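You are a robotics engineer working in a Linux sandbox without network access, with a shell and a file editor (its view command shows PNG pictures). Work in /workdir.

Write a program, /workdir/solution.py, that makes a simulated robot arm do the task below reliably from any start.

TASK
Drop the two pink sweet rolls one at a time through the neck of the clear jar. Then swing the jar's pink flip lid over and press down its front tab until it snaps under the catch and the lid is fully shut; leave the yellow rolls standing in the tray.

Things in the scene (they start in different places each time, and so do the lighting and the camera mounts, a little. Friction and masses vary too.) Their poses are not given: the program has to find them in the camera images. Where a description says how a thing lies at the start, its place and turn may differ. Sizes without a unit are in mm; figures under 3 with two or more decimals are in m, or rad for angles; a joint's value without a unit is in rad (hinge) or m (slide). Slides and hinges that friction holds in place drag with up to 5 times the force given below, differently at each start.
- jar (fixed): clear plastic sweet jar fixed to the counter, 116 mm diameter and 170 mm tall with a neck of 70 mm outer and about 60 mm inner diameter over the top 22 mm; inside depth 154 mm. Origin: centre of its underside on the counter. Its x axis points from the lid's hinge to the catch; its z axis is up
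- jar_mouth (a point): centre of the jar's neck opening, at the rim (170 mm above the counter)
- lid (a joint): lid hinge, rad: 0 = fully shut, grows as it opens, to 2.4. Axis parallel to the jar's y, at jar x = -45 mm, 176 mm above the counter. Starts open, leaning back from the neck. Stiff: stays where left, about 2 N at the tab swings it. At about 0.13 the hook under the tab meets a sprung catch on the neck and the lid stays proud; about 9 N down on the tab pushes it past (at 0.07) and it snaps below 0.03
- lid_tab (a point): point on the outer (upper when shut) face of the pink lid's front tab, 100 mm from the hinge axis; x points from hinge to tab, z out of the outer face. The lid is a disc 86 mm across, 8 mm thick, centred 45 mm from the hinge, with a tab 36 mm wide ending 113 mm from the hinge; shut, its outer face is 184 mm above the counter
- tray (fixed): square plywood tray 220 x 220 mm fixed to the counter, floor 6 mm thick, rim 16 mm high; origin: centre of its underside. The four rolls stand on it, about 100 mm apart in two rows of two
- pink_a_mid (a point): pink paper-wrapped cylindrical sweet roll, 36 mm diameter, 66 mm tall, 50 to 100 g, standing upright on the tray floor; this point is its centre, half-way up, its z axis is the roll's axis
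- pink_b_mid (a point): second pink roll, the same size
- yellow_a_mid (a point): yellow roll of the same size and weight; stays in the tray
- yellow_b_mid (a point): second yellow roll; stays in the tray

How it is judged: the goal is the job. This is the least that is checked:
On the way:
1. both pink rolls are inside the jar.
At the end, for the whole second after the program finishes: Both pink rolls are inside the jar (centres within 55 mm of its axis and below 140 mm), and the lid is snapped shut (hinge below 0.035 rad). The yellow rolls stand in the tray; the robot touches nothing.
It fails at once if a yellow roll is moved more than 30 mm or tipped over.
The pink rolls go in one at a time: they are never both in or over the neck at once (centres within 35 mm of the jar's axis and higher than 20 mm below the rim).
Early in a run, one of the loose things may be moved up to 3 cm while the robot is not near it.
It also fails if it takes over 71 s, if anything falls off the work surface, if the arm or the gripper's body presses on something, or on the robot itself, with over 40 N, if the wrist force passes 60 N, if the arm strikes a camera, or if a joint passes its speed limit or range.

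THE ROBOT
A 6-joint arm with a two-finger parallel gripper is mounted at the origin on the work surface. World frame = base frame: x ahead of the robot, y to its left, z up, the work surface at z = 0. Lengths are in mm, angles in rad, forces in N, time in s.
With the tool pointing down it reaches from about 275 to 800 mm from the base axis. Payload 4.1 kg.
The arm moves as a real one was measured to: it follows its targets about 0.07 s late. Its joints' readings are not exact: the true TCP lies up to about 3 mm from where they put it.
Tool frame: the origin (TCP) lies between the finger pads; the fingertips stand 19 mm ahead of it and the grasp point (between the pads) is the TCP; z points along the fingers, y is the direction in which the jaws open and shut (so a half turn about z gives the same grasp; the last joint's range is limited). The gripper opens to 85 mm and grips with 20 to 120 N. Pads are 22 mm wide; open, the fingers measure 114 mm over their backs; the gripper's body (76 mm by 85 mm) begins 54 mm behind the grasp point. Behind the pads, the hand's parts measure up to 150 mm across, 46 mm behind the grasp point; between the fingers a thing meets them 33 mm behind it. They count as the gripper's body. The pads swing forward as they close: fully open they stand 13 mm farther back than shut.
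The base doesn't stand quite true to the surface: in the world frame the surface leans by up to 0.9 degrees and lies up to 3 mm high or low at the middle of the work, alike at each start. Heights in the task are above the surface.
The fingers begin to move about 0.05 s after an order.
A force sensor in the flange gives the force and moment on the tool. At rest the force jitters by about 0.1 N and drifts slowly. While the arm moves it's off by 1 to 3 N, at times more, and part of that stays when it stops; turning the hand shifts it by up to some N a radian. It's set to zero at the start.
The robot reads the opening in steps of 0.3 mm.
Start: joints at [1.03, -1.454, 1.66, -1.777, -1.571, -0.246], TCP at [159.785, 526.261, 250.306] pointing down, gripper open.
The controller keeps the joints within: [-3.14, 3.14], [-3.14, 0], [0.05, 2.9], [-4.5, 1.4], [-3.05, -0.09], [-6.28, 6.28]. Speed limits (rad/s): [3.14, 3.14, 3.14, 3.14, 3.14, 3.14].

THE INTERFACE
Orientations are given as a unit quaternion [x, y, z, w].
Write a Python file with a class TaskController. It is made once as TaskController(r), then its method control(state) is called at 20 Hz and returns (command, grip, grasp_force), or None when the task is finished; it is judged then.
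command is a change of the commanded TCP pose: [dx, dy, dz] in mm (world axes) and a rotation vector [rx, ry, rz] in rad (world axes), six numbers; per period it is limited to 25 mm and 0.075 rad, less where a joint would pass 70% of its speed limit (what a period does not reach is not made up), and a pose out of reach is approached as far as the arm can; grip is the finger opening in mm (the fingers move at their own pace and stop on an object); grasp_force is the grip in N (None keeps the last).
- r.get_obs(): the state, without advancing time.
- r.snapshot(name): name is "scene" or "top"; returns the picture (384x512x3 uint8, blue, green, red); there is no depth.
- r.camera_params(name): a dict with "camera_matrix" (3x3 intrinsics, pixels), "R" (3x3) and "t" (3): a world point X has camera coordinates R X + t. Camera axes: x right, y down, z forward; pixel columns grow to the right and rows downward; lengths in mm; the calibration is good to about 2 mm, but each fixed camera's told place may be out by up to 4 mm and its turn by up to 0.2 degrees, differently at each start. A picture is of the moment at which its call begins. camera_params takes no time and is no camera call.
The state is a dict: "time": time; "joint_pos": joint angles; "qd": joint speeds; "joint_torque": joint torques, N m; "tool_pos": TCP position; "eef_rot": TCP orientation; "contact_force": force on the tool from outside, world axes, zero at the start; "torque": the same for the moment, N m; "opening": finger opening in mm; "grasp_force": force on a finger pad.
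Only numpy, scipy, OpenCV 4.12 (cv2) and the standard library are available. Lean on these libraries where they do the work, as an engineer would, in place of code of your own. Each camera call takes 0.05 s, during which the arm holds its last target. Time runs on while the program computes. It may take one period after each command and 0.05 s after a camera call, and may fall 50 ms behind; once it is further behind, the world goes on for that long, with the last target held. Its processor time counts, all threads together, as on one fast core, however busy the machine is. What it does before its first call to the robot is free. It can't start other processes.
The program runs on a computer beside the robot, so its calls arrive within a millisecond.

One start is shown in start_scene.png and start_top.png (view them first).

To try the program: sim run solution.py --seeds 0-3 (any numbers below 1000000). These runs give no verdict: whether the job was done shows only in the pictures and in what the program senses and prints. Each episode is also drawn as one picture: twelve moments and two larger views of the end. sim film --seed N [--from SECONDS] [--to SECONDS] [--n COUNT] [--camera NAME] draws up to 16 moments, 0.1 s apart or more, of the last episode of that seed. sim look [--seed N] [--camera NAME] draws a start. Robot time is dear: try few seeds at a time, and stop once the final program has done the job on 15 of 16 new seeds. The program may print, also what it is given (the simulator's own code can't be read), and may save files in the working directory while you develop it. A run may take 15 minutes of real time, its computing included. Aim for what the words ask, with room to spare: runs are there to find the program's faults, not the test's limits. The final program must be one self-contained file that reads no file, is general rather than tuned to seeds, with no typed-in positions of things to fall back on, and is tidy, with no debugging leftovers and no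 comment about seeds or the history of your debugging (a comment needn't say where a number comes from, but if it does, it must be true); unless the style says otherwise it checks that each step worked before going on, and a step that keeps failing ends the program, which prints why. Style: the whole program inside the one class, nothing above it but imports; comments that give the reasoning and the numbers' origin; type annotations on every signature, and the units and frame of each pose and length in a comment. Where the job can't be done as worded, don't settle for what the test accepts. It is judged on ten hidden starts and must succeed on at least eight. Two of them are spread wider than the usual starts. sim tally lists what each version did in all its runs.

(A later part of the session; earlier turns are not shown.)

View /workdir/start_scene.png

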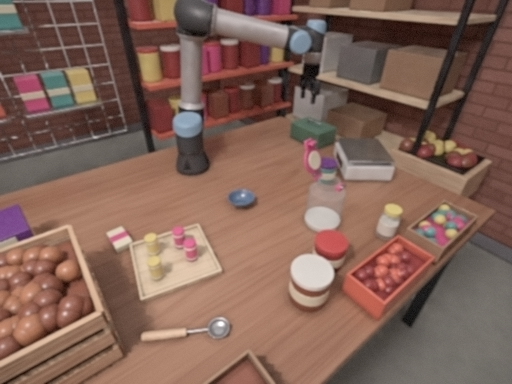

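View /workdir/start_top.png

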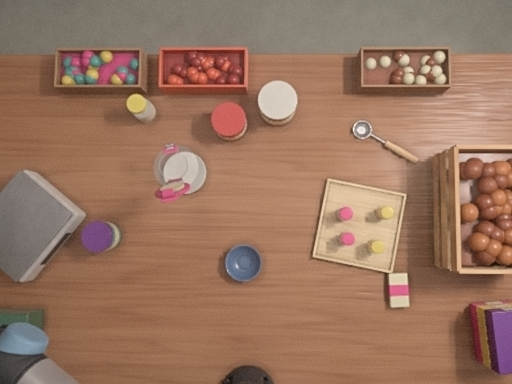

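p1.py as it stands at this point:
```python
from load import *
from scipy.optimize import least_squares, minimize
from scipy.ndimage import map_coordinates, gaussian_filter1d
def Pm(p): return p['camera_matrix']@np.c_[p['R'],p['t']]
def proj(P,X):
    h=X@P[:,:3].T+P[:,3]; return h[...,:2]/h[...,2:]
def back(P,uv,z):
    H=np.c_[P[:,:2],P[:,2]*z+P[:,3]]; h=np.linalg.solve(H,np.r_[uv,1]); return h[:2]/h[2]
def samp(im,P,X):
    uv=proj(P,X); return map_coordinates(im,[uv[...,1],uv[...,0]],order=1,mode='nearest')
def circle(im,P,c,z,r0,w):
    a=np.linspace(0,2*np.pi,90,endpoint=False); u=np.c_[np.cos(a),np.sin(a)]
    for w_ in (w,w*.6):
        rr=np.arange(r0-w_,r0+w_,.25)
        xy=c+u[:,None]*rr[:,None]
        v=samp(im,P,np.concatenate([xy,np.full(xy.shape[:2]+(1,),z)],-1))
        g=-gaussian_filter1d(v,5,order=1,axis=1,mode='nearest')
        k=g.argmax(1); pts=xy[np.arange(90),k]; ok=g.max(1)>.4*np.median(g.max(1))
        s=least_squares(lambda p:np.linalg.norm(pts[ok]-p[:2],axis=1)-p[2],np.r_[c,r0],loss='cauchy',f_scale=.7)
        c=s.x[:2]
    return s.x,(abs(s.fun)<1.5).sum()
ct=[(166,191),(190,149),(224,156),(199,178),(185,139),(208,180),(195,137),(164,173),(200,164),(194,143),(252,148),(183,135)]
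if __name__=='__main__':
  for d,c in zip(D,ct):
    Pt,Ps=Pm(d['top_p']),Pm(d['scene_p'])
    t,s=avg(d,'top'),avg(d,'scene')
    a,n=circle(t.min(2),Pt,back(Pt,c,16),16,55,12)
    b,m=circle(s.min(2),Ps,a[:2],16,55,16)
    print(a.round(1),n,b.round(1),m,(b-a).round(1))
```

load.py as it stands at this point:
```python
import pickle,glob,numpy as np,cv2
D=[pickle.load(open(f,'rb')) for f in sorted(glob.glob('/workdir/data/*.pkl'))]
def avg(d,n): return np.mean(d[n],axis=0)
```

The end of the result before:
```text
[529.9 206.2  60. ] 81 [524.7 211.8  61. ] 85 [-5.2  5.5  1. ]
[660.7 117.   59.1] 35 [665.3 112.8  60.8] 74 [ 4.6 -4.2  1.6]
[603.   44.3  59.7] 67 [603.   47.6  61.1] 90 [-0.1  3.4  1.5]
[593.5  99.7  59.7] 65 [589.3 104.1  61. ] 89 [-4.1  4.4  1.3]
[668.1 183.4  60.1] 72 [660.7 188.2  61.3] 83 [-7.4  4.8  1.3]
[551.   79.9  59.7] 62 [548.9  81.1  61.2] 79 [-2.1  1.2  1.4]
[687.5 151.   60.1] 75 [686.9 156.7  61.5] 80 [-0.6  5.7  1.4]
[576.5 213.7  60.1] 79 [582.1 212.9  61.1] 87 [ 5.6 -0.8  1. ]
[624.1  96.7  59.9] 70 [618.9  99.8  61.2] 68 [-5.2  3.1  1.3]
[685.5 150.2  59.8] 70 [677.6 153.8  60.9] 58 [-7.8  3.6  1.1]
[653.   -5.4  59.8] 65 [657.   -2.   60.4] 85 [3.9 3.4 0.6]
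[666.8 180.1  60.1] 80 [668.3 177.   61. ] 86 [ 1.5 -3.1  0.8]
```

```bash
cd /workdir; cat > p2.py <<'E'
from p1 import *
def pink(im):
    b,g,r=cv2.split(im.astype('float32')); s=r+g+b+1
    return np.clip(np.minimum((b-g)/s+.03,(r-b)/s)/.1,0,1)
a=np.linspace(0,2*np.pi,24,endpoint=False)
ring=np.c_[45+37*np.cos(a),37*np.sin(a),np.full(24,3.)]
tab=np.array([[x,y,4.] for x in (94,106) for y in (-12,0,12)])
def world(c,yaw,th,L):
    x=-45+L[:,0]*np.cos(th)-L[:,2]*np.sin(th); z=176+L[:,0]*np.sin(th)+L[:,2]*np.cos(th)
    return jw(c,yaw,np.c_[x,L[:,1],z])
def jw(c,yaw,J):
    return np.c_[c[0]+J[:,0]*np.cos(yaw)-J[:,1]*np.sin(yaw),c[1]+J[:,0]*np.sin(yaw)+J[:,1]*np.cos(yaw),J[:,2]]
catch=np.array([[48,y,158.] for y in (-10,0,10)])
def box(x0,x1,y,z0,z1): 
    v=np.array([[x0,-y,z0],[x1,-y,z0],[x1,y,z0],[x0,y,z0],[x0,-y,z0],[x0,-y,z1],[x1,-y,z1],[x1,-y,z0],[x1,-y,z1],[x1,y,z1],[x1,y,z0],[x1,y,z1],[x0,y,z1],[x0,y,z0],[x0,y,z1],[x0,-y,z1]],float);return v
out={'top':[],'scene':[]}
for d,c in zip(D,ct):
    V=[]
    c=back(Pm(d['top_p']),c,16)
    for n in out:
        P=Pm(d[n+'_p']); im=avg(d,n); c=circle(im.min(2),P,c,16,58,14)[0][:2]
        V.append((P,c,cv2.GaussianBlur(pink(im),(0,0),1.),im,n))
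    def sc(p):
        return -sum(samp(m,P,world(c,*p,ring)).mean()+samp(m,P,world(c,*p,tab)).mean()+.5*samp(m,P,jw(c,p[0],catch)).mean() for P,c,m,_,_ in V)
    p=min(((y,t) for y in np.arange(-3.14,3.14,.1) for t in np.arange(1.5,2.45,.1)),key=sc)
    r=minimize(sc,p,method='Nelder-Mead'); p=r.x; print(np.round(p,2),round(r.fun,2))
    for P,c,m,im,n in V:
        h,k=(42,5) if n=='top' else (35,6)
        x,y=proj(P,jw(c,p[0],np.array([[-30,0,215.]])))[0].astype(int)
        z=cv2.resize(im[y-h:y+h,x-h:x+h].astype('float32'),None,fx=k,fy=k,interpolation=cv2.INTER_CUBIC).clip(0,255).astype('uint8')
        def dr(X,col): cv2.polylines(z,[((proj(P,X)-[x-h,y-h]+.5)*k*16-8).astype('int32')],True,col,1,cv2.LINE_AA,4)
        dr(world(c,*p,np.c_[45+43*np.cos(a),43*np.sin(a),0*a]),(0,255,0))
        dr(world(c,*p,box(86,113,18,0,8)),(255,255,0))
        dr(world(c,*p,box(92,97,14,-18,0)),(0,255,255))
        dr(jw(c,p[0],np.c_[32*np.cos(a),32*np.sin(a),0*a+170]),(255,0,0))
        dr(jw(c,p[0],box(40,58,16,155,160)),(0,255,0))
        out[n].append(z)
for n,ims in out.items(): cv2.imwrite('m_%s.png'%n,np.vstack([np.hstack(ims[i*4:i*4+4]) for i in range(3)]))
E
python3 p2.py
```

View /workdir/m_top.png

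View /workdir/m_scene.png

```text
[-0.48  2.3 ] -2.92
[0.08 2.08] -3.0
[0.3  2.04] -3.45
[-0.16  2.04] -3.04
[-0.48  2.05] -3.29
[0.   1.95] -2.95
[-0.32  2.04] -3.3
[0.55 2.  ] -3.27
[0.24 2.22] -2.61
[0.61 2.16] -3.15
[-0.77  1.93] -2.58
[-0.    1.89] -3.32
```

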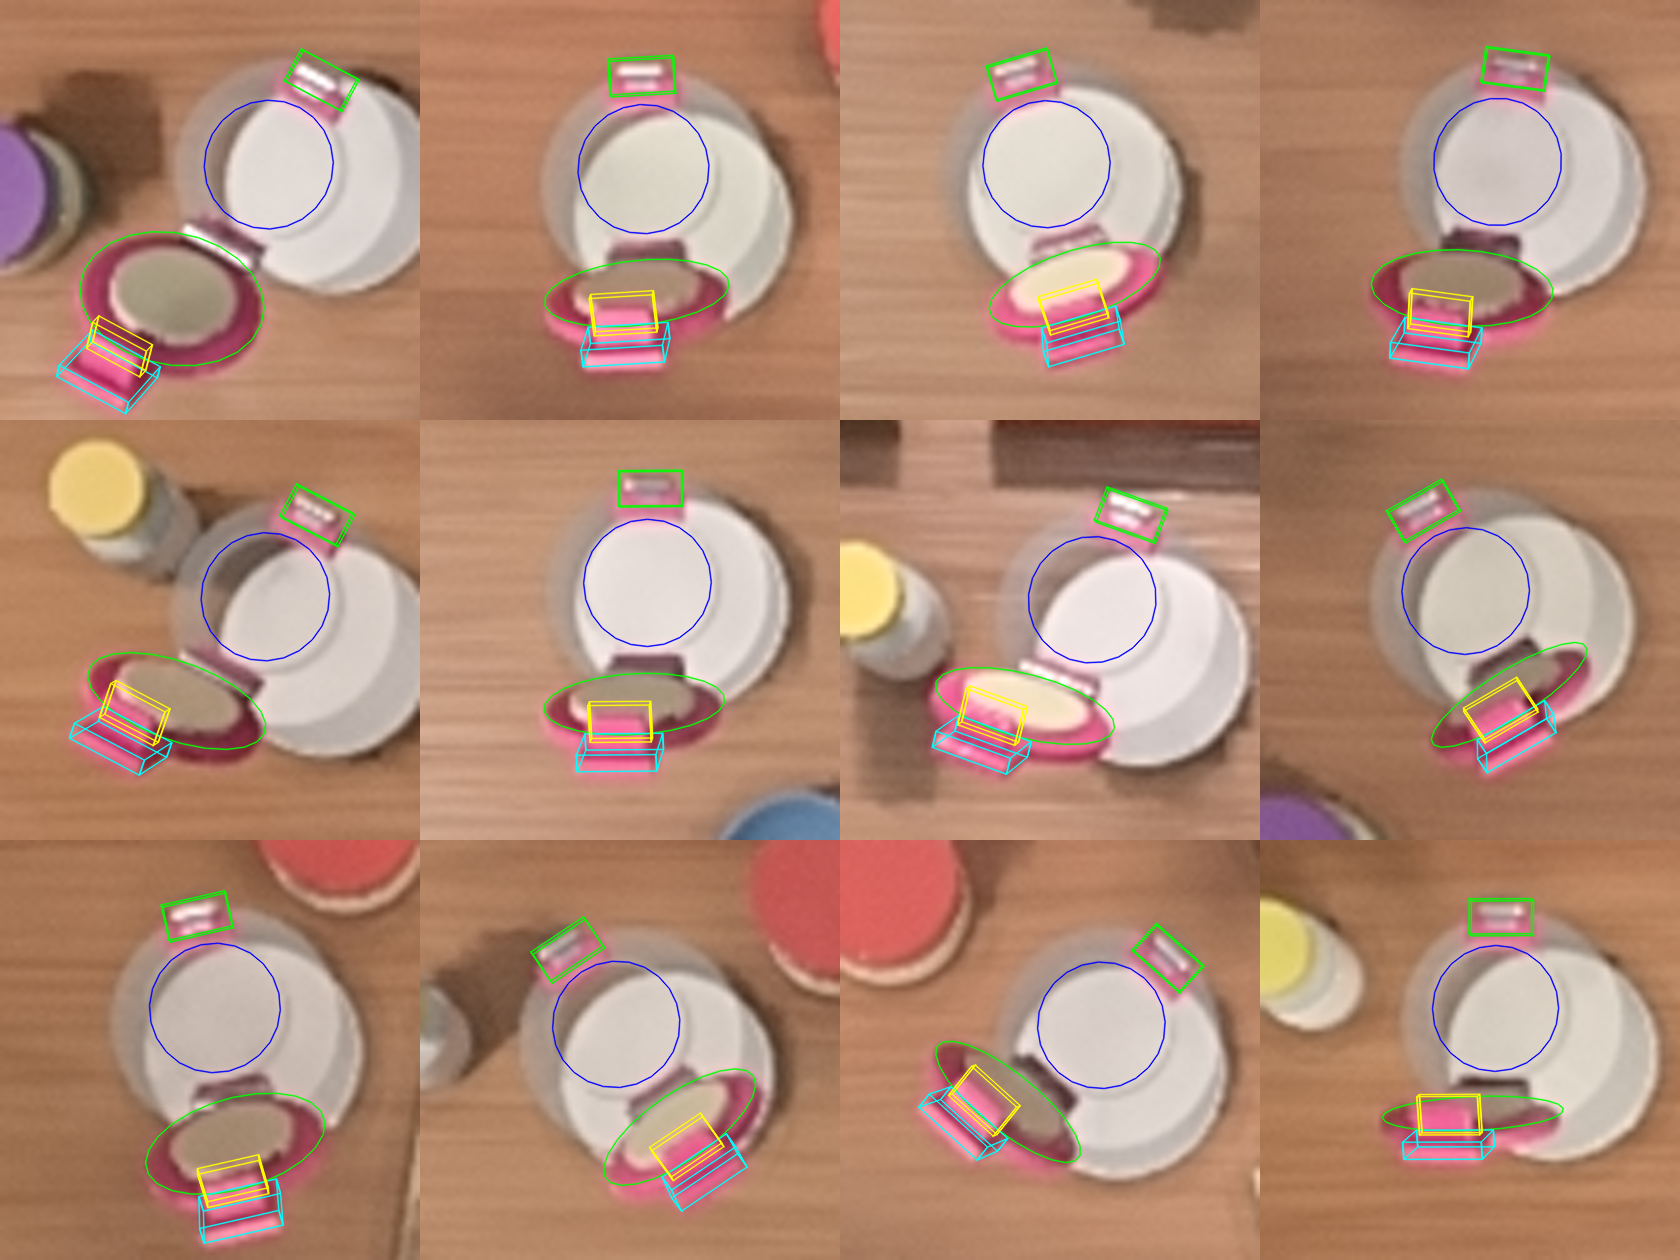

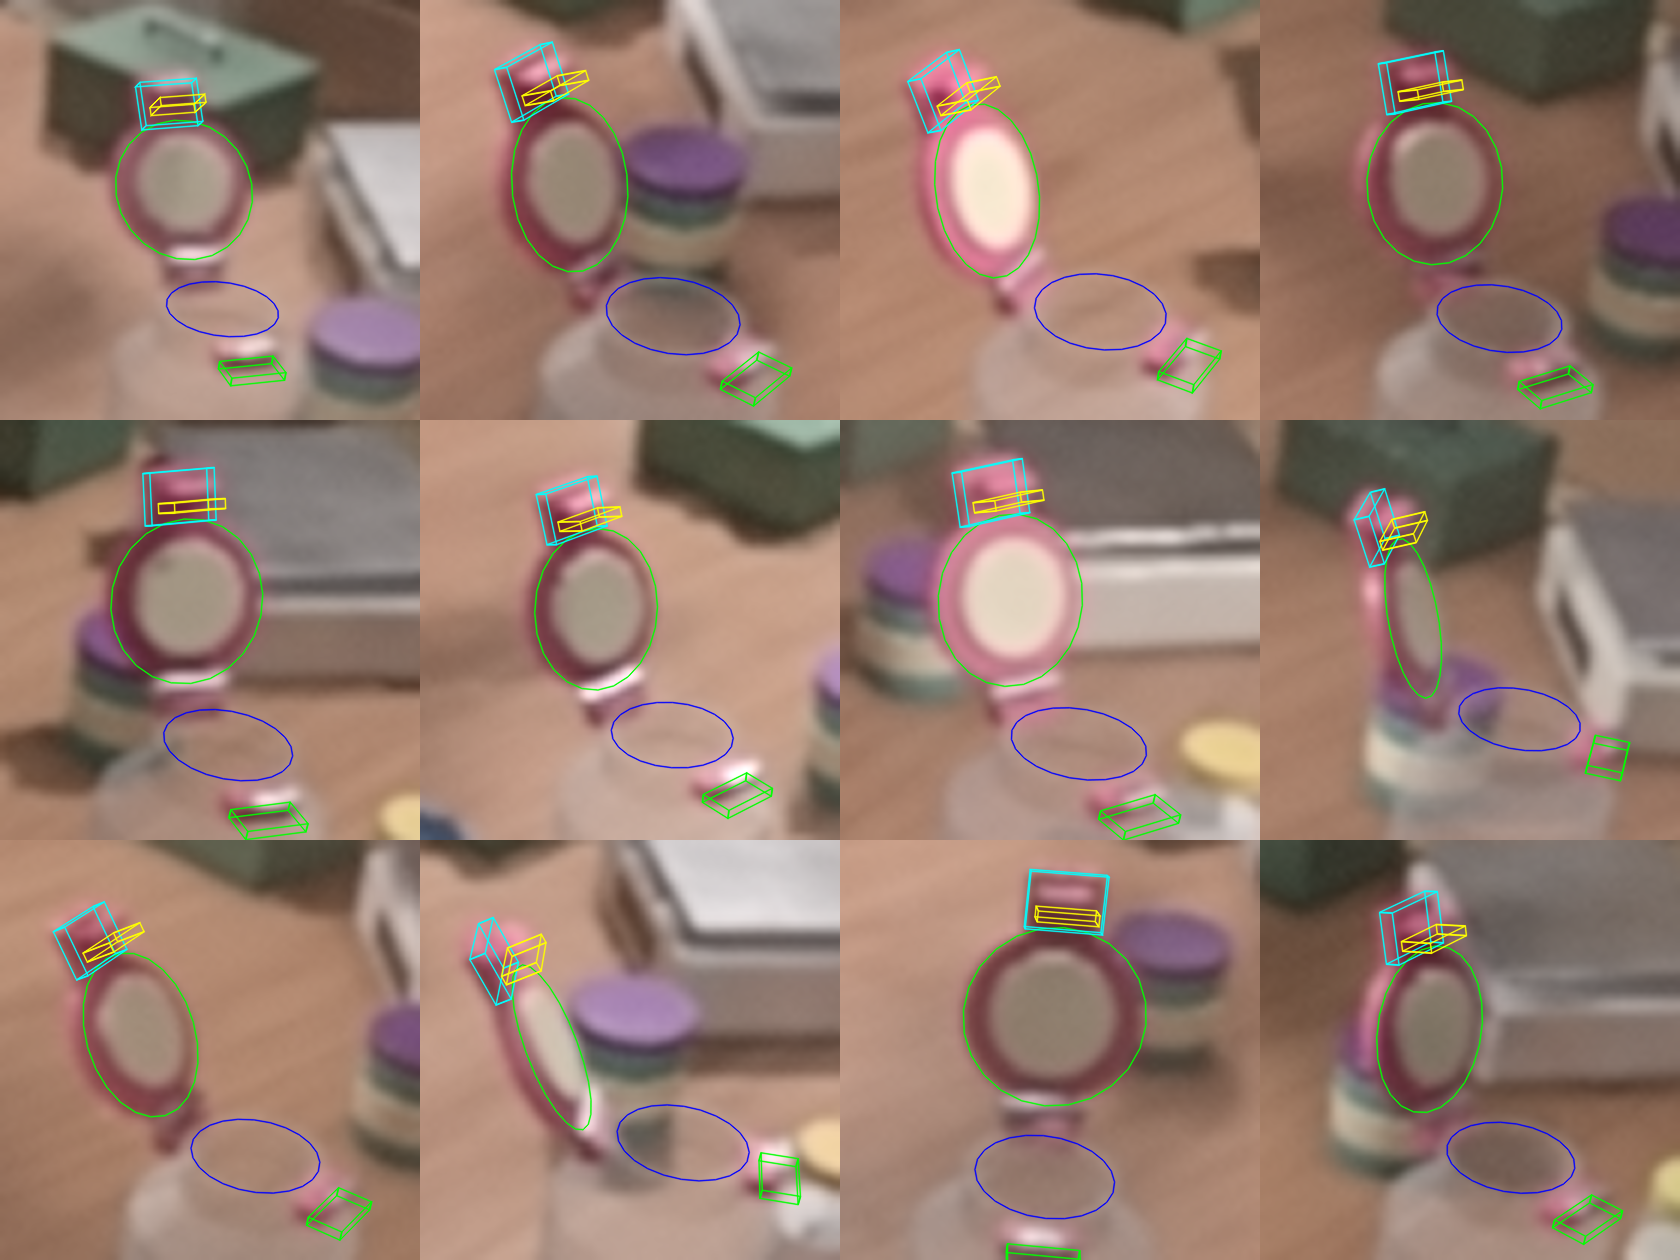

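```bash
cd /workdir; cat > solution.py <<'E'
from typing import Any, Generator, Optional

import cv2
import numpy as np
from scipy.ndimage import gaussian_filter1d, map_coordinates, uniform_filter1d
from scipy.optimize import least_squares, minimize
from scipy.spatial.transform import Rotation


class TaskController:
    """Puts the two pink rolls into the jar, swings the lid over and snaps it shut.

    Lengths are in mm, angles in rad, forces in N, times in s. Frames:
      world: the robot's base frame.
      jar:   origin under the jar's centre, x from hinge to catch, z up.
      lid:   origin on the hinge axis, x towards the tab, z out of the outer face.
    The tool always points down, so a tool pose is [x, y, z, yaw] of the TCP in the
    world frame, yaw being the heading of the tool's x axis (square to the jaws' travel).
    The job is a generator that yields one command per control period.
    """

    class Failure(Exception):
        """A step that could not be done; the message says why."""

    Steps = Generator[np.ndarray, None, Any]    # yields commands, returns the step's result
    View = tuple[np.ndarray, np.ndarray]        # BGR picture, 3x4 world-to-pixel matrix

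    PERIOD = 0.05

    # Sizes from the task description, mm.
    ROLL_RADIUS = 18.0
    ROLL_LENGTH = 66.0
    ROLL_TOP = 72.0         # above the counter: tray floor 6 + roll 66
    TRAY_HALF = 110.0
    JAR_RADIUS = 58.0
    JAR_FLOOR = 16.0        # jar z: height 170 - inside depth 154
    JAR_RIM = 170.0         # jar z
    HINGE_X = -45.0         # jar x
    HINGE_Z = 176.0         # jar z
    LID_FACE = 8.0          # lid z of the outer face
    TAB_END = 113.0         # lid x
    TIP = 19.0              # fingertips ahead of the TCP, along tool z
    PAD_HALF = 11.0         # half a pad's width, along tool x
    FINGER = 14.5           # a finger's thickness along tool y: (114 - 85) / 2

    # The fingers and a roll together (65 mm) are wider than the neck (60 mm), so only the
    # roll's top is held and the rest of it goes down the neck before it is let go.
    GRIP_DEPTH = 24.0       # fingertips below the roll's top
    GRIP_OPENING = 62.0     # 13 mm each side of a roll, for the cameras' error
    GRIP_FORCE = 30.0       # ample for a roll weighing 1 N
    # World z of the TCP in transit: a held roll's foot (61 lower) clears an upright lid (289).
    TRAVEL_Z = 375.0
    HEIGHT_DOUBT = 8.0      # counter's lean and offset plus the TCP's error, mm

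    FAST = 420.0            # mm/s, under the limit of 25 mm per period
    TURN = 1.2              # rad/s, under the limit of 0.075 rad per period
    BUMP = 6.0              # N that count as a touch: twice the sensor's error in motion
    TRIES = 3

    def __init__(self, r: Any) -> None:
        self.robot = r
        self.state: dict = {}
        self.target = np.zeros(4)       # commanded tool pose, world
        self.opening = self.GRIP_OPENING
        self.jar = np.zeros(3)          # origin of the jar frame, world
        self.jar_yaw = 0.0              # heading of the jar's x axis, world
        self.jar_seen: list[np.ndarray] = []    # jar origin as each camera sees it, world
        self.lid_angle = 0.0
        self.tray = np.zeros(3)         # world x, y and heading, as the top camera sees it
        self.job = self.run()

    def control(self, state: dict) -> Optional[tuple[np.ndarray, float, float]]:
        self.state = state
        try:
            return next(self.job), self.opening, self.GRIP_FORCE
        except StopIteration:
            print("Done: both pink rolls are in the jar and the lid is shut.")
        except self.Failure as why:
            print(f"Stopped at {state['time']:.1f} s: {why}")
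        return None

    # ------------------------------------------------------------------ the job

    def run(self) -> Steps:
        self.target = self.pose()
        views = self.look()
        self.find_jar(views)
        self.find_tray(views[0])
        yield from self.fill_jar()
        yield from self.shut_lid()

    def fill_jar(self) -> Steps:
        """Moves pink rolls from the tray to the jar until none is left."""
        delivered = setbacks = 0
        while True:
            # A fresh look before every pick, since a roll may have been moved meanwhile.
            yield from self.stand_aside()
            views = self.look()
            pink, yellow = self.find_rolls(views[0])
            if len(pink) != 2 - delivered or len(yellow) != 2:
                problem = (f"the tray shows {len(pink)} pink and {len(yellow)} yellow rolls "
                           f"after {delivered} went into the jar")
            elif delivered and not self.jar_holds_pink(views[1]):
                problem = "no pink roll shows inside the jar after a drop"
            elif not pink:
                return
            else:
                problem = yield from self.pick(pink, yellow, views[1])
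            if problem is None:
                yield from self.drop()
                delivered += 1
                continue
            setbacks += 1
            if setbacks > self.TRIES:
                raise self.Failure(problem)
            print(f"Looking again: {problem}")

    def pick(self, pink: list[np.ndarray], yellow: list[np.ndarray], scene: View) -> Steps:
        """Grips one of the pink rolls (world, centres of the tops). Returns None or the problem."""
        plans = [(*self.plan_grasp(roll, [o for o in pink + yellow if o is not roll]), roll)
                 for roll in pink]
        _, yaw, roll = max(plans, key=lambda plan: plan[0])
        level = roll[2] + self.TIP      # TCP z with the fingertips level with the roll's top

        def above(height: float) -> np.ndarray:
            """Tool pose with the fingertips this far over the roll's top."""
            return np.array([roll[0], roll[1], level + height, yaw])

        self.opening = self.GRIP_OPENING
        yield from self.travel(above(60.0))
        if self.has_moved(roll, scene):
            return "the roll was moved during the approach"
        yield from self.move([above(self.HEIGHT_DOUBT)], 150.0)
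        yield from self.settle()
        # Slow only where a finger could land on a roll's top.
        if (yield from self.lower([(level - self.HEIGHT_DOUBT, 20.0),
                                   (level - self.GRIP_DEPTH, 50.0)])):
            return "a finger touched something on the way down"
        yield from self.set_fingers(0.0)
        if not self.holds_roll():
            width = self.state["opening"]
            yield from self.set_fingers(self.GRIP_OPENING)
            return f"the fingers closed to {width:.0f} mm, not on a roll"
        return None

    def plan_grasp(self, roll: np.ndarray, others: list[np.ndarray]) -> tuple[float, float]:
        """Returns the merit (mm of room) and the tool yaw of the best grasp of a roll (world)."""
        turns = np.linspace(-np.pi / 2, np.pi / 2, 37)
        yaws = self.work_yaw() + turns

        def room(centre: np.ndarray, half_size: tuple[float, float]) -> np.ndarray:
            """Level distance from a world point to a box (tool x, y) round the TCP, per yaw."""
            dx, dy = centre[:2] - roll[:2]
            local = np.c_[dx * np.cos(yaws) + dy * np.sin(yaws),
                          dy * np.cos(yaws) - dx * np.sin(yaws)]
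            return np.linalg.norm(np.maximum(np.abs(local) - half_size, 0.0), axis=1)

        # Only the fingers come down to the other rolls; the whole hand passes jar and lid.
        fingers = (self.PAD_HALF + 3.0, self.GRIP_OPENING / 2 + self.FINGER)
        hand = (38.0, 75.0)
        lid = self.lid_to_world(np.array([[45.0, -43, 0], [45, 43, 0], [self.TAB_END, 0, 0]]),
                                self.jar, self.jar_yaw, self.lid_angle)
        gaps = ([room(other, fingers) - self.ROLL_RADIUS for other in others]
                + [room(self.jar, hand) - self.JAR_RADIUS] + [room(p, hand) for p in lid])
        # Given 25 mm of room, keep to the yaw of the drop: an error common to roll and jar
        # then cancels along tool x, where the jaws do not centre the roll.
        merit = np.minimum(np.min(gaps, axis=0), 25.0) - 4.0 * np.abs(turns)
        return float(merit.max()), float(yaws[merit.argmax()])

    def drop(self) -> Steps:
        """Carries the held roll to the jar, lowers it into the neck and lets go."""
        hang = self.ROLL_LENGTH - self.GRIP_DEPTH + self.TIP    # roll's foot below the TCP
        level = self.JAR_RIM + hang     # jar z of the TCP with the foot level with the rim
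        clear = level + self.HEIGHT_DOUBT + 2.0
        release = self.JAR_RIM + self.TIP + self.HEIGHT_DOUBT + 4.0     # tips just over the rim
        yield from self.travel(self.tool_pose(0.0, 0.0, clear))
        # The neck leaves 12 mm round the roll. Should the roll still meet the rim, a ring of
        # tries 9 mm out (jar x, y) extends that to about 19 mm.
        ring = [(9.0 * np.cos(a), 9.0 * np.sin(a)) for a in np.radians([90, 270, 30, 210, 150, 330])]
        for x, y in [(0.0, 0.0)] + ring:
            yield from self.move([self.tool_pose(x, y, self.target[2] - self.jar[2])], 60.0)
            yield from self.settle()
            if not self.holds_roll():
                raise self.Failure("the roll slipped out of the fingers")
            if not (yield from self.lower([(self.jar[2] + level - self.HEIGHT_DOUBT, 16.0),
                                           (self.jar[2] + release, 35.0)])):
                yield from self.set_fingers(self.GRIP_OPENING)
                return
            print("The roll met the rim; trying beside it.")
            yield from self.move([self.target + [0, 0, 8.0, 0]], 60.0)
        raise self.Failure("the roll meets the rim wherever it is lowered")

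    def shut_lid(self) -> Steps:
        """Swings the lid over with the shut fingers, presses the tab and checks the result."""
        self.opening = 0.0
        for _ in range(self.TRIES):
            self.lid_angle = self.measure_lid(self.look())
            if self.lid_angle < 0.5:
                break
            yield from self.swing_lid()
            if (yield from self.latch_lid()):
                return
            yield from self.stand_aside()

    def swing_lid(self) -> Steps:
        """Pushes the lid from behind, round its hinge, to just short of the catch."""
        def pusher(angle: float) -> np.ndarray:
            """Tool pose at which the fingers touch the outer side of the lid at this angle."""
            # Leaning back, the tab's end rides on the fingers' side, 18 mm above their tips.
            # Past upright the tips' leading edge bears on the tab, 18 mm from its end.
            reach, overlap = (self.TAB_END, 18.0) if angle > np.pi / 2 else (self.TAB_END - 18.0, 0.0)
            x = self.HINGE_X + reach * np.cos(angle) - self.LID_FACE * np.sin(angle)
            z = self.HINGE_Z + reach * np.sin(angle) + self.LID_FACE * np.cos(angle)
            return self.tool_pose(x - self.PAD_HALF, 0.0, z - overlap + self.TIP)

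        # End at 0.28: the catch (0.13) is still ahead even if the height is 8 mm out.
        arc = [pusher(a) for a in np.linspace(self.lid_angle, 0.28, 30)]
        behind = arc[0] - 22.0 * np.array([np.cos(self.jar_yaw), np.sin(self.jar_yaw), 0, 0])
        yield from self.travel(behind)
        yield from self.settle()
        # The hinge drags with 10 N at most; much more means that the fingers are caught.
        if (yield from self.move(arc, 75.0, limit=25.0)):
            raise self.Failure("the lid jammed while being swung")

    def latch_lid(self) -> Steps:
        """Presses the tab home. Returns whether the lid then lies flat."""
        shut = self.HINGE_Z + self.LID_FACE + self.TIP      # jar z of the TCP on the shut lid
        tab_x = self.HINGE_X + 97.0
        height = self.target[2] - self.jar[2] + 5.0
        yield from self.move([self.target + [0, 0, 5.0, 0], self.tool_pose(tab_x, 0.0, height)], 80.0)
        yield from self.settle()
        zero = self.state["contact_force"][2]
        while self.target[2] > self.jar[2] + shut - 15.0:
            force = self.state["contact_force"][2] - zero
            if force > 28.0:
                break
            yield self.step_to(self.target - [0, 0, self.PERIOD * np.clip(0.5 * (30 - force), 2.0, 10.0), 0])
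        yield from self.move([self.target + [0, 0, 12.0, 0]], 60.0)
        yield from self.settle()
        yield from self.lower([(self.jar[2] + shut - 15.0, 8.0)])
        yield from self.move([self.target + [0, 0, 8.0, 0], self.tool_pose(-15.0, 0.0, self.target[2] - self.jar[2] + 8.0)], 100.0)
        yield from self.settle()
        yield from self.lower([(self.jar[2] + shut - 15.0, 8.0)])
        yield from self.move([self.target + [0, 0, 60.0, 0]], 150.0)
        return True

    # ------------------------------------------------------------------ motion

    def pose(self) -> np.ndarray:
        """The measured tool pose, its yaw taken on the turn nearest to the commanded one."""
        x_axis = Rotation.from_quat(self.state["eef_rot"]).apply([1.0, 0.0, 0.0])
        turn = np.arctan2(x_axis[1], x_axis[0]) - self.target[3]
        return np.r_[self.state["tool_pos"], self.target[3] + (turn + np.pi) % (2 * np.pi) - np.pi]

    def work_yaw(self) -> float:
        """Tool yaw at the jar: jaws parallel to the hinge, so the hand's slim side faces the lid."""
        return (self.jar_yaw + np.pi / 2) % np.pi - np.pi / 2

    def tool_pose(self, x: float, y: float, z: float) -> np.ndarray:
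        """Tool pose (world) for work at the jar, with the TCP at this point of the jar frame."""
        return np.r_[self.jar_to_world(np.array([x, y, z]), self.jar, self.jar_yaw), self.work_yaw()]

    def step_to(self, pose: np.ndarray) -> np.ndarray:
        """The command that takes the target to a tool pose at most one period away."""
        change = pose - self.target
        self.target = np.array(pose)
        return np.r_[change[:3], 0.0, 0.0, change[3]]

    def move(self, poses: list[np.ndarray], speed: float, limit: float = np.inf) -> Steps:
        """Runs through tool poses at mm/s. Returns True if a force over limit stopped it."""
        path = np.array([self.target] + poses)
        legs = np.diff(path, axis=0)
        times = np.r_[0.0, np.cumsum(np.maximum(np.linalg.norm(legs[:, :3], axis=1) / speed,
                                                np.abs(legs[:, 3]) / self.TURN))]
        # A running mean ramps the speed (to about 1.2 m/s^2) and rounds the corners.
        half = 1 + int(speed / 200.0)
        ticks = np.arange(1 - half, np.ceil(times[-1] / self.PERIOD) + half + 1) * self.PERIOD
        samples = np.column_stack([np.interp(ticks, times, axis) for axis in path.T])
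        zero = np.array(self.state["contact_force"])
        for pose in uniform_filter1d(samples, 2 * half + 1, axis=0, mode="nearest"):
            if np.linalg.norm(self.state["contact_force"] - zero) > limit:
                yield self.step_to(self.pose())
                return True
            yield self.step_to(pose)
        return False

    def travel(self, goal: np.ndarray) -> Steps:
        """Goes to a tool pose: straight up, round the base at the travel height, straight down."""
        start = self.target
        radii = np.linspace(np.hypot(*start[:2]), np.hypot(*goal[:2]), 12)
        bearings = np.linspace(np.arctan2(start[1], start[0]), np.arctan2(goal[1], goal[0]), 12)
        arc = np.c_[radii * np.cos(bearings), radii * np.sin(bearings),
                    np.full(12, self.TRAVEL_Z), np.linspace(start[3], goal[3], 12)]
        yield from self.move([*arc, goal], self.FAST)

    def stand_aside(self) -> Steps:
        """Parks the arm left of jar and tray, where it hides neither from the cameras."""
        # The forearm runs to the right of the hand, hence the generous 0.65 rad.
        bearing = max(np.arctan2(p[1], p[0]) for p in (self.jar, self.tray)) + 0.65
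        yield from self.travel(np.array([520.0 * np.cos(bearing), 520.0 * np.sin(bearing),
                                         self.TRAVEL_Z, self.work_yaw()]))

    def settle(self) -> Steps:
        """Lets the arm catch up, and makes up for any motion that the controller left out."""
        for _ in range(self.TRIES):
            for _ in range(4):
                yield np.zeros(6)
            goal, actual = self.target, self.pose()
            if np.linalg.norm(goal[:3] - actual[:3]) < 1.5 and abs(goal[3] - actual[3]) < 0.02:
                return
            self.target = actual
            yield from self.move([goal], 100.0)
        raise self.Failure(f"the arm cannot reach {np.round(self.target[:3])}")

    def lower(self, stages: list[tuple[float, float]]) -> Steps:
        """Goes down through (world z, mm/s) stages. Returns True if a touch stopped it."""
        zero = self.state["contact_force"][2]
        for z, speed in stages:
            while self.target[2] > z + 1e-6:
                yield self.step_to(self.target - [0, 0, min(speed * self.PERIOD, self.target[2] - z), 0])
                if self.state["contact_force"][2] - zero > self.BUMP:
                    # Take back the lead that the target has over the lagging arm.
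                    yield self.step_to(np.r_[self.target[:2], self.pose()[2], self.target[3]])
                    return True
        return False

    def set_fingers(self, opening: float) -> Steps:
        """Orders an opening (mm) and waits until the fingers stand still."""
        self.opening = opening
        readings = []
        while len(readings) < 5 or (np.ptp(readings[-3:]) > 0.4 and len(readings) < 40):
            yield np.zeros(6)
            readings.append(self.state["opening"])

    def holds_roll(self) -> bool:
        return abs(self.state["opening"] - 2 * self.ROLL_RADIUS) < 4.0

    # ------------------------------------------------------------------ geometry

    @staticmethod
    def jar_to_world(points: np.ndarray, origin: np.ndarray, yaw: float) -> np.ndarray:
        """Jar-frame points in the world, for a jar at origin (world) with this heading."""
        return origin + Rotation.from_rotvec([0.0, 0.0, yaw]).apply(points)

    def lid_to_world(self, points: np.ndarray, origin: np.ndarray, yaw: float,
                     angle: float) -> np.ndarray:
        """Lid-frame points in the world, for such a jar with its lid open by angle."""
        swung = Rotation.from_rotvec([0.0, -angle, 0.0]).apply(points)
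        return self.jar_to_world(swung + [self.HINGE_X, 0.0, self.HINGE_Z], origin, yaw)

    @staticmethod
    def project(camera: np.ndarray, points: np.ndarray) -> np.ndarray:
        """Pixel (column, row) of world points."""
        scaled = points @ camera[:, :3].T + camera[:, 3]
        return scaled[..., :2] / scaled[..., 2:]

    def sample(self, image: np.ndarray, camera: np.ndarray, points: np.ndarray) -> np.ndarray:
        """Values of a one-channel image at world points."""
        pixels = self.project(camera, points)
        return map_coordinates(image, [pixels[..., 1], pixels[..., 0]], order=1, mode="nearest")

    @staticmethod
    def plan_view(image: np.ndarray, camera: np.ndarray, corner: np.ndarray, cell: float,
                  size: tuple[int, int]) -> np.ndarray:
        """A level plane seen square on: pixel (column, row) is corner + cell * (x, y), world."""
        to_world = np.array([[cell, 0, corner[0]], [0, cell, corner[1]], [0, 0, corner[2]], [0, 0, 1]])
        return cv2.warpPerspective(image, camera @ to_world, size, borderMode=cv2.BORDER_REPLICATE,
                                   flags=cv2.INTER_LINEAR | cv2.WARP_INVERSE_MAP)

    # ------------------------------------------------------------------ vision

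    def look(self) -> list[View]:
        """Takes the top and the scene view, in that order."""
        return [self.view("top"), self.view("scene")]

    def view(self, name: str) -> View:
        params = self.robot.camera_params(name)
        camera = np.asarray(params["camera_matrix"]) @ np.c_[params["R"], params["t"]]
        return self.robot.snapshot(name).astype(np.float32), camera

    @staticmethod
    def greenness(image: np.ndarray) -> np.ndarray:
        """A tint that shadows leave alone. It ranks pink < counter < plywood < yellow."""
        blue, green, red = cv2.split(image)
        return (2 * green - red - blue) / (blue + green + red + 10.0)

    @staticmethod
    def pinkness(image: np.ndarray) -> np.ndarray:
        """0 to 1. Pink has more blue than green (unlike wood), more red than blue (unlike purple)."""
        blue, green, red = cv2.split(image)
        total = blue + green + red + 10.0
        return np.clip(np.minimum((blue - green) / total + 0.03, (red - blue) / total) / 0.1, 0, 1)

    @staticmethod
    def spots(plan: np.ndarray, inside: tuple[float, float], outside: tuple[float, float],
              count: int) -> list[tuple[np.ndarray, float]]:
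        """The best round spots as (pixel, contrast of one band of radii over another, in pixels)."""
        reach = int(outside[1]) + 1
        radius = np.hypot(*np.mgrid[-reach:reach + 1, -reach:reach + 1])
        plus, minus = ((radius >= low) & (radius <= high) for low, high in (inside, outside))
        contrast = cv2.filter2D(plan, -1, (plus / plus.sum() - minus / minus.sum()).astype(np.float32))
        found = []
        for _ in range(count):
            _, best, _, pixel = cv2.minMaxLoc(contrast)
            found.append((np.array(pixel, float), best))
            cv2.circle(contrast, pixel, int(1.5 * inside[1]), -1e6, cv2.FILLED)
        return found

    def reach_plan(self, image: np.ndarray, camera: np.ndarray, z: float,
                   cell: float) -> tuple[np.ndarray, np.ndarray]:
        """Plan view, at world z, of the counter ahead of the robot, and its corner (world)."""
        corner = np.array([100.0, -700.0, z])
        return self.plan_view(image, camera, corner, cell, (int(850 / cell), int(1400 / cell))), corner

    def find_jar(self, views: list[View]) -> None:
        """Finds the jar by its white floor; the pink lid tells it from other white discs."""
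        image, camera = views[0]
        cell = 3.0
        plan, corner = self.reach_plan(image.min(axis=2), camera, self.JAR_FLOOR, cell)
        pinks = self.pink_maps(views)
        candidates = []
        for pixel, _ in self.spots(plan, (45 / cell, 58 / cell), (62 / cell, 72 / cell), 5):
            origin = np.r_[corner[:2] + cell * pixel, 0.0]
            fits = [(self.lid_match(pinks, [origin] * 2, yaw, angle), yaw, angle, origin)
                    for yaw in np.arange(-np.pi, np.pi, 0.15) for angle in (1.7, 1.9, 2.1, 2.3)]
            candidates.append(max(fits, key=lambda fit: fit[0]))
        _, yaw, angle, origin = max(candidates, key=lambda fit: fit[0])

        # Each camera has its own error, so the lid is fitted on the floor as that camera sees it.
        self.jar_seen = [self.fit_floor(view, origin) for view in views]
        fit = minimize(lambda p: -self.lid_match(pinks, self.jar_seen, *p), [yaw, angle],
                       method="Nelder-Mead",
                       options={"initial_simplex": [[yaw, angle], [yaw + 0.1, angle], [yaw, angle + 0.1]],
                                "xatol": 0.003, "fatol": 0.003})
        if -fit.fun < 0.35:
            raise self.Failure("no jar with an open pink lid is in view")
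        self.jar_yaw, self.lid_angle = fit.x

        # Fuse the two lines of sight and the counter's height: each is good to some 3 mm.
        floor = np.array([0.0, 0.0, self.JAR_FLOOR])
        sights = [seen + floor + np.linalg.solve(camera[:, :3], camera[:, 3])
                  for seen, (_, camera) in zip(self.jar_seen, views)]

        def misses(point: np.ndarray) -> np.ndarray:
            """Offsets (mm) of a trial jar origin from both lines of sight and from z = 0."""
            return np.concatenate([np.cross(point - seen, sight / np.linalg.norm(sight))
                                   for seen, sight in zip(self.jar_seen, sights)] + [point[2:]])

        self.jar = least_squares(misses, origin).x

    def fit_floor(self, view: View, guess: np.ndarray) -> np.ndarray:
        """Jar origin (world, z = 0) from the outline of its white floor in one view."""
        white, camera = view[0].min(axis=2), view[1]
        radius = 60.0       # the floor's outline as measured in the pictures, blur included
        bearings = np.linspace(0, 2 * np.pi, 90, endpoint=False)
        spokes = np.c_[np.cos(bearings), np.sin(bearings), np.zeros(90)]
        centre = guess[:2]
        for band in (16.0, 8.0, 5.0):
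            radii = np.arange(radius - band, radius + band, 0.25)
            points = np.r_[centre, self.JAR_FLOOR] + spokes[:, None] * radii[:, None]
            fall = -gaussian_filter1d(self.sample(white, camera, points), 5, order=1, mode="nearest")
            edge = points[np.arange(90), fall.argmax(axis=1), :2]
            edge = edge[fall.max(axis=1) > 0.4 * np.median(fall.max(axis=1))]
            # A robust loss, because the lid or a neighbour hides part of the outline.
            fit = least_squares(lambda c: np.linalg.norm(edge - c, axis=1) - radius, centre,
                                loss="cauchy", f_scale=band / 6)
            centre = fit.x
        self.inl = getattr(self,'inl',[]) + [int(np.sum(np.abs(fit.fun) < 2.0))]
        return np.r_[centre, 0.0]

    def pink_maps(self, views: list[View]) -> list[View]:
        """The views' pinkness, blurred a little so that fits to it are smooth."""
        return [(cv2.GaussianBlur(self.pinkness(image), (0, 0), 1.0), camera) for image, camera in views]

    def lid_match(self, pinks: list[View], origins: list[np.ndarray], yaw: float, angle: float) -> float:
        """How pink (0 to 1) the views are where a jar's lid rim, tab and catch would be."""
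        bearings = np.linspace(0, 2 * np.pi, 24, endpoint=False)
        # Lid frame: the pink rim round the cream seal, and the tab. Jar frame: the catch's
        # bracket. The seal's size and the bracket's place were read from the pictures.
        rim = np.c_[45 + 37 * np.cos(bearings), 37 * np.sin(bearings), np.full(24, 3.0)]
        tab = np.array([[x, y, 4.0] for x in (94.0, 106.0) for y in (-12.0, 0.0, 12.0)])
        catch = np.array([[41.0, y, 160.0] for y in (-10.0, 0.0, 10.0)])
        points = np.r_[self.lid_to_world(np.r_[rim, tab], np.zeros(3), yaw, angle),
                       self.jar_to_world(catch, np.zeros(3), yaw)]
        weights = np.r_[np.full(24, 0.4 / 24), np.full(6, 0.4 / 6), np.full(3, 0.2 / 3)]
        return float(np.mean([self.sample(pink, camera, points + origin) @ weights
                              for (pink, camera), origin in zip(pinks, origins)]))

    def measure_lid(self, views: list[View]) -> float:
        """The lid's angle, to about 0.05 rad, once the jar has been found."""
        pinks = self.pink_maps(views)
        return float(max(np.arange(0.0, 2.45, 0.025),
                         key=lambda angle: self.lid_match(pinks, self.jar_seen, self.jar_yaw, angle)))

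    def find_tray(self, top: View) -> None:
        """Finds the tray as a plywood-tinted square that stands out from the counter round it."""
        cell = 4.0
        plan, corner = self.reach_plan(self.greenness(top[0]), top[1], 10.0, cell)
        plan = np.clip(plan - np.median(plan), 0.0, 0.05) / 0.05
        x, y = np.mgrid[-45:46, -45:46][::-1] * cell
        fits = []
        for yaw in np.arange(0.0, np.pi / 2, 0.1):
            extent = np.maximum(np.abs(x * np.cos(yaw) + y * np.sin(yaw)),
                                np.abs(y * np.cos(yaw) - x * np.sin(yaw)))
            plus = extent < self.TRAY_HALF
            minus = ~plus & (extent < self.TRAY_HALF + 16.0)
            kernel = (plus / plus.sum() - minus / minus.sum()).astype(np.float32)
            _, best, _, pixel = cv2.minMaxLoc(cv2.filter2D(plan, -1, kernel))
            fits.append((best, *(corner[:2] + cell * np.array(pixel)), yaw))
        best, *self.tray = max(fits)
        self.tb = best
        if best < 0.4:
            raise self.Failure("the tray is not in view")

    def find_rolls(self, top: View) -> tuple[list[np.ndarray], list[np.ndarray]]:
        """Centres of the tops (world) of the pink and of the yellow rolls standing in the tray."""
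        corner = np.r_[np.array(self.tray[:2]) - 170.0, self.ROLL_TOP]
        plan = self.plan_view(self.greenness(top[0]), top[1], corner, 1.0, (340, 340))
        inside = np.zeros(plan.shape, np.uint8)
        square = ((170, 170), (2 * self.TRAY_HALF,) * 2, np.degrees(self.tray[2]))
        # The rolls' tops lie nearer the camera than the tray does: shift its outline to suit.
        eye = -np.linalg.solve(top[1][:, :3], top[1][:, 3])
        shift = (eye[:2] - self.tray[:2]) * self.ROLL_TOP / eye[2]
        cv2.fillConvexPoly(inside, (cv2.boxPoints(square) + shift).astype(np.int32), 1)
        plan = np.where(inside, plan - np.median(plan[inside > 0]), 0.0).astype(np.float32)
        # The top camera's error is much the same here as at the jar, where it is known better.
        correction = np.r_[self.jar[:2] - self.jar_seen[0][:2], 0.0]
        found = []
        self.rs=[]
        for sign, least in ((-1.0, 0.12), (1.0, 0.04)):
            spots = self.spots(np.maximum(sign * plan, 0.0), (0.0, self.ROLL_RADIUS), (22.0, 28.0), 3)
            self.rs+=[round(c,2) for _,c in spots]
            found.append([corner + np.r_[pixel, 0.0] + correction
                          for pixel, contrast in spots if contrast > least])
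        return found[0], found[1]

    def has_moved(self, roll: np.ndarray, before: View) -> bool:
        """Whether the roll (world) has shifted in the scene view, which sees under the hand."""
        column, row = self.project(before[1], roll - [0, 0, 15.0]).astype(int)
        old, new = (cv2.getRectSubPix(self.pinkness(image), (size, size), (int(column), int(row)))
                    for image, size in ((before[0], 21), (self.view("scene")[0], 41)))
        _, match, _, pixel = cv2.minMaxLoc(cv2.matchTemplate(new, old, cv2.TM_CCOEFF_NORMED))
        self.hm=(match,pixel)
        return match < 0.6 or pixel != (10, 10)

    def jar_holds_pink(self, scene: View) -> bool:
        """Whether something pink shows through the wall of the jar's lower half."""
        x, y, z = np.mgrid[-36:37:6, -36:37:6, 30:80:6].reshape(3, -1)
        points = np.c_[x, y, z][np.hypot(x, y) < 37] + self.jar_seen[1]
        self.jp=np.mean(self.sample(self.pinkness(scene[0]), scene[1], points) > 0.3)
        return True
E
cat > off.py <<'E'
from load import *
import time, solution
class R:
    def __init__(s,d): s.d=d
    def snapshot(s,n): return s.d[n][0]
    def camera_params(s,n): return s.d[n+'_p']
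for d in D:
    c=solution.TaskController(R(d)); t=time.process_time(); v=c.look(); c.find_jar(v); c.find_tray(v[0]); t1=time.process_time()-t
    p,y=c.find_rolls(v[0])
    print(c.jar.round(1),round(c.jar_yaw,2),round(c.lid_angle,2),round(c.measure_lid(v),2),round(c.lid_match(c.pink_maps(v),c.jar_seen,c.jar_yaw,c.lid_angle),2),c.inl,np.round(c.tray,1),round(c.tb,2),c.rs,len(p),len(y),[np.round(c.plan_grasp(r,[o for o in p+y if o is not r]),1).tolist() for r in p],round(t1,2))
E
python3 off.py
```

```text
[528.8 206.6   1.7] -0.48 2.3 2.3 0.62 [82, 80] [476.  -88.    1.5] 0.69 [0.26, 0.26, 0.02, 0.07, 0.06, 0.0] 2 2 [[20.5, 0.7], [25.0, -0.5]] 0.18
[662.8 115.9  -1. ] 0.08 2.08 2.08 0.65 [70, 74] [ 556.  -140.     1.4] 0.62 [0.26, 0.25, 0.02, 0.05, 0.05, 0.0] 2 2 [[25.0, 0.1], [25.0, 0.1]] 0.16
[6.034e+02 4.530e+01 4.000e-01] 0.3 2.03 2.02 0.74 [68, 74] [ 468. -220.    1.] 0.62 [0.25, 0.25, 0.01, 0.06, 0.06, 0.0] 2 2 [[25.0, 0.3], [25.0, 0.3]] 0.16
[592.5 100.7   1.5] -0.16 2.04 2.05 0.65 [65, 79] [ 532.  -136.     1.3] 0.63 [0.26, 0.25, 0.02, 0.06, 0.05, 0.0] 2 2 [[22.2, -0.9], [22.2, -0.9]] 0.16
[665.4 182.9   2. ] -0.48 2.05 2.05 0.7 [73, 65] [ 532.  -256.     0.8] 0.73 [0.28, 0.28, 0.02, 0.06, 0.06, 0.0] 2 2 [[23.4, -0.7], [22.6, 0.1]] 0.16
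[5.504e+02 7.970e+01 3.000e-01] -0.0 1.95 1.95 0.63 [64, 69] [ 4.80e+02 -1.68e+02  1.00e-01] 0.57 [0.26, 0.25, 0.01, 0.07, 0.07, 0.0] 2 2 [[25.0, -0.0], [25.0, -0.0]] 0.16
[687.7 152.8   1.7] -0.33 2.04 2.05 0.7 [76, 62] [ 4.08e+02 -1.72e+02  2.00e-01] 0.57 [0.25, 0.24, 0.01, 0.08, 0.08, 0.0] 2 2 [[17.0, -0.2], [19.8, 1.0]] 0.16
[578.9 214.5  -1.2] 0.55 2.01 2.0 0.69 [79, 72] [ 528.  -268.     1.3] 0.66 [0.25, 0.24, 0.01, 0.06, 0.06, 0.0] 2 2 [[24.5, 0.6], [25.0, 0.5]] 0.16
[622.3  96.4   1.6] 0.24 2.22 2.23 0.57 [72, 55] [ 524.  -100.     1.4] 0.51 [0.22, 0.22, 0.01, 0.07, 0.06, 0.0] 2 2 [[24.3, 0.4], [18.9, -0.3]] 0.16
[681.9 150.2   2.6] 0.61 2.16 2.15 0.66 [71, 56] [ 560. -232.    0.] 0.67 [0.26, 0.26, 0.01, 0.06, 0.06, 0.0] 2 2 [[19.4, 2.0], [21.8, 0.9]] 0.15
[ 6.55e+02 -3.50e+00 -3.00e-01] -0.77 1.93 1.93 0.55 [66, 89] [ 5.08e+02 -2.08e+02  2.00e-01] 0.64 [0.24, 0.23, 0.01, 0.06, 0.06, 0.0] 2 2 [[23.7, -0.5], [15.5, -1.5]] 0.15
[ 6.673e+02  1.793e+02 -6.000e-01] -0.01 1.9 1.9 0.71 [80, 82] [ 520.  -288.     0.8] 0.68 [0.26, 0.25, 0.01, 0.06, 0.06, 0.0] 2 2 [[25.0, -0.0], [25.0, -0.0]] 0.15
```

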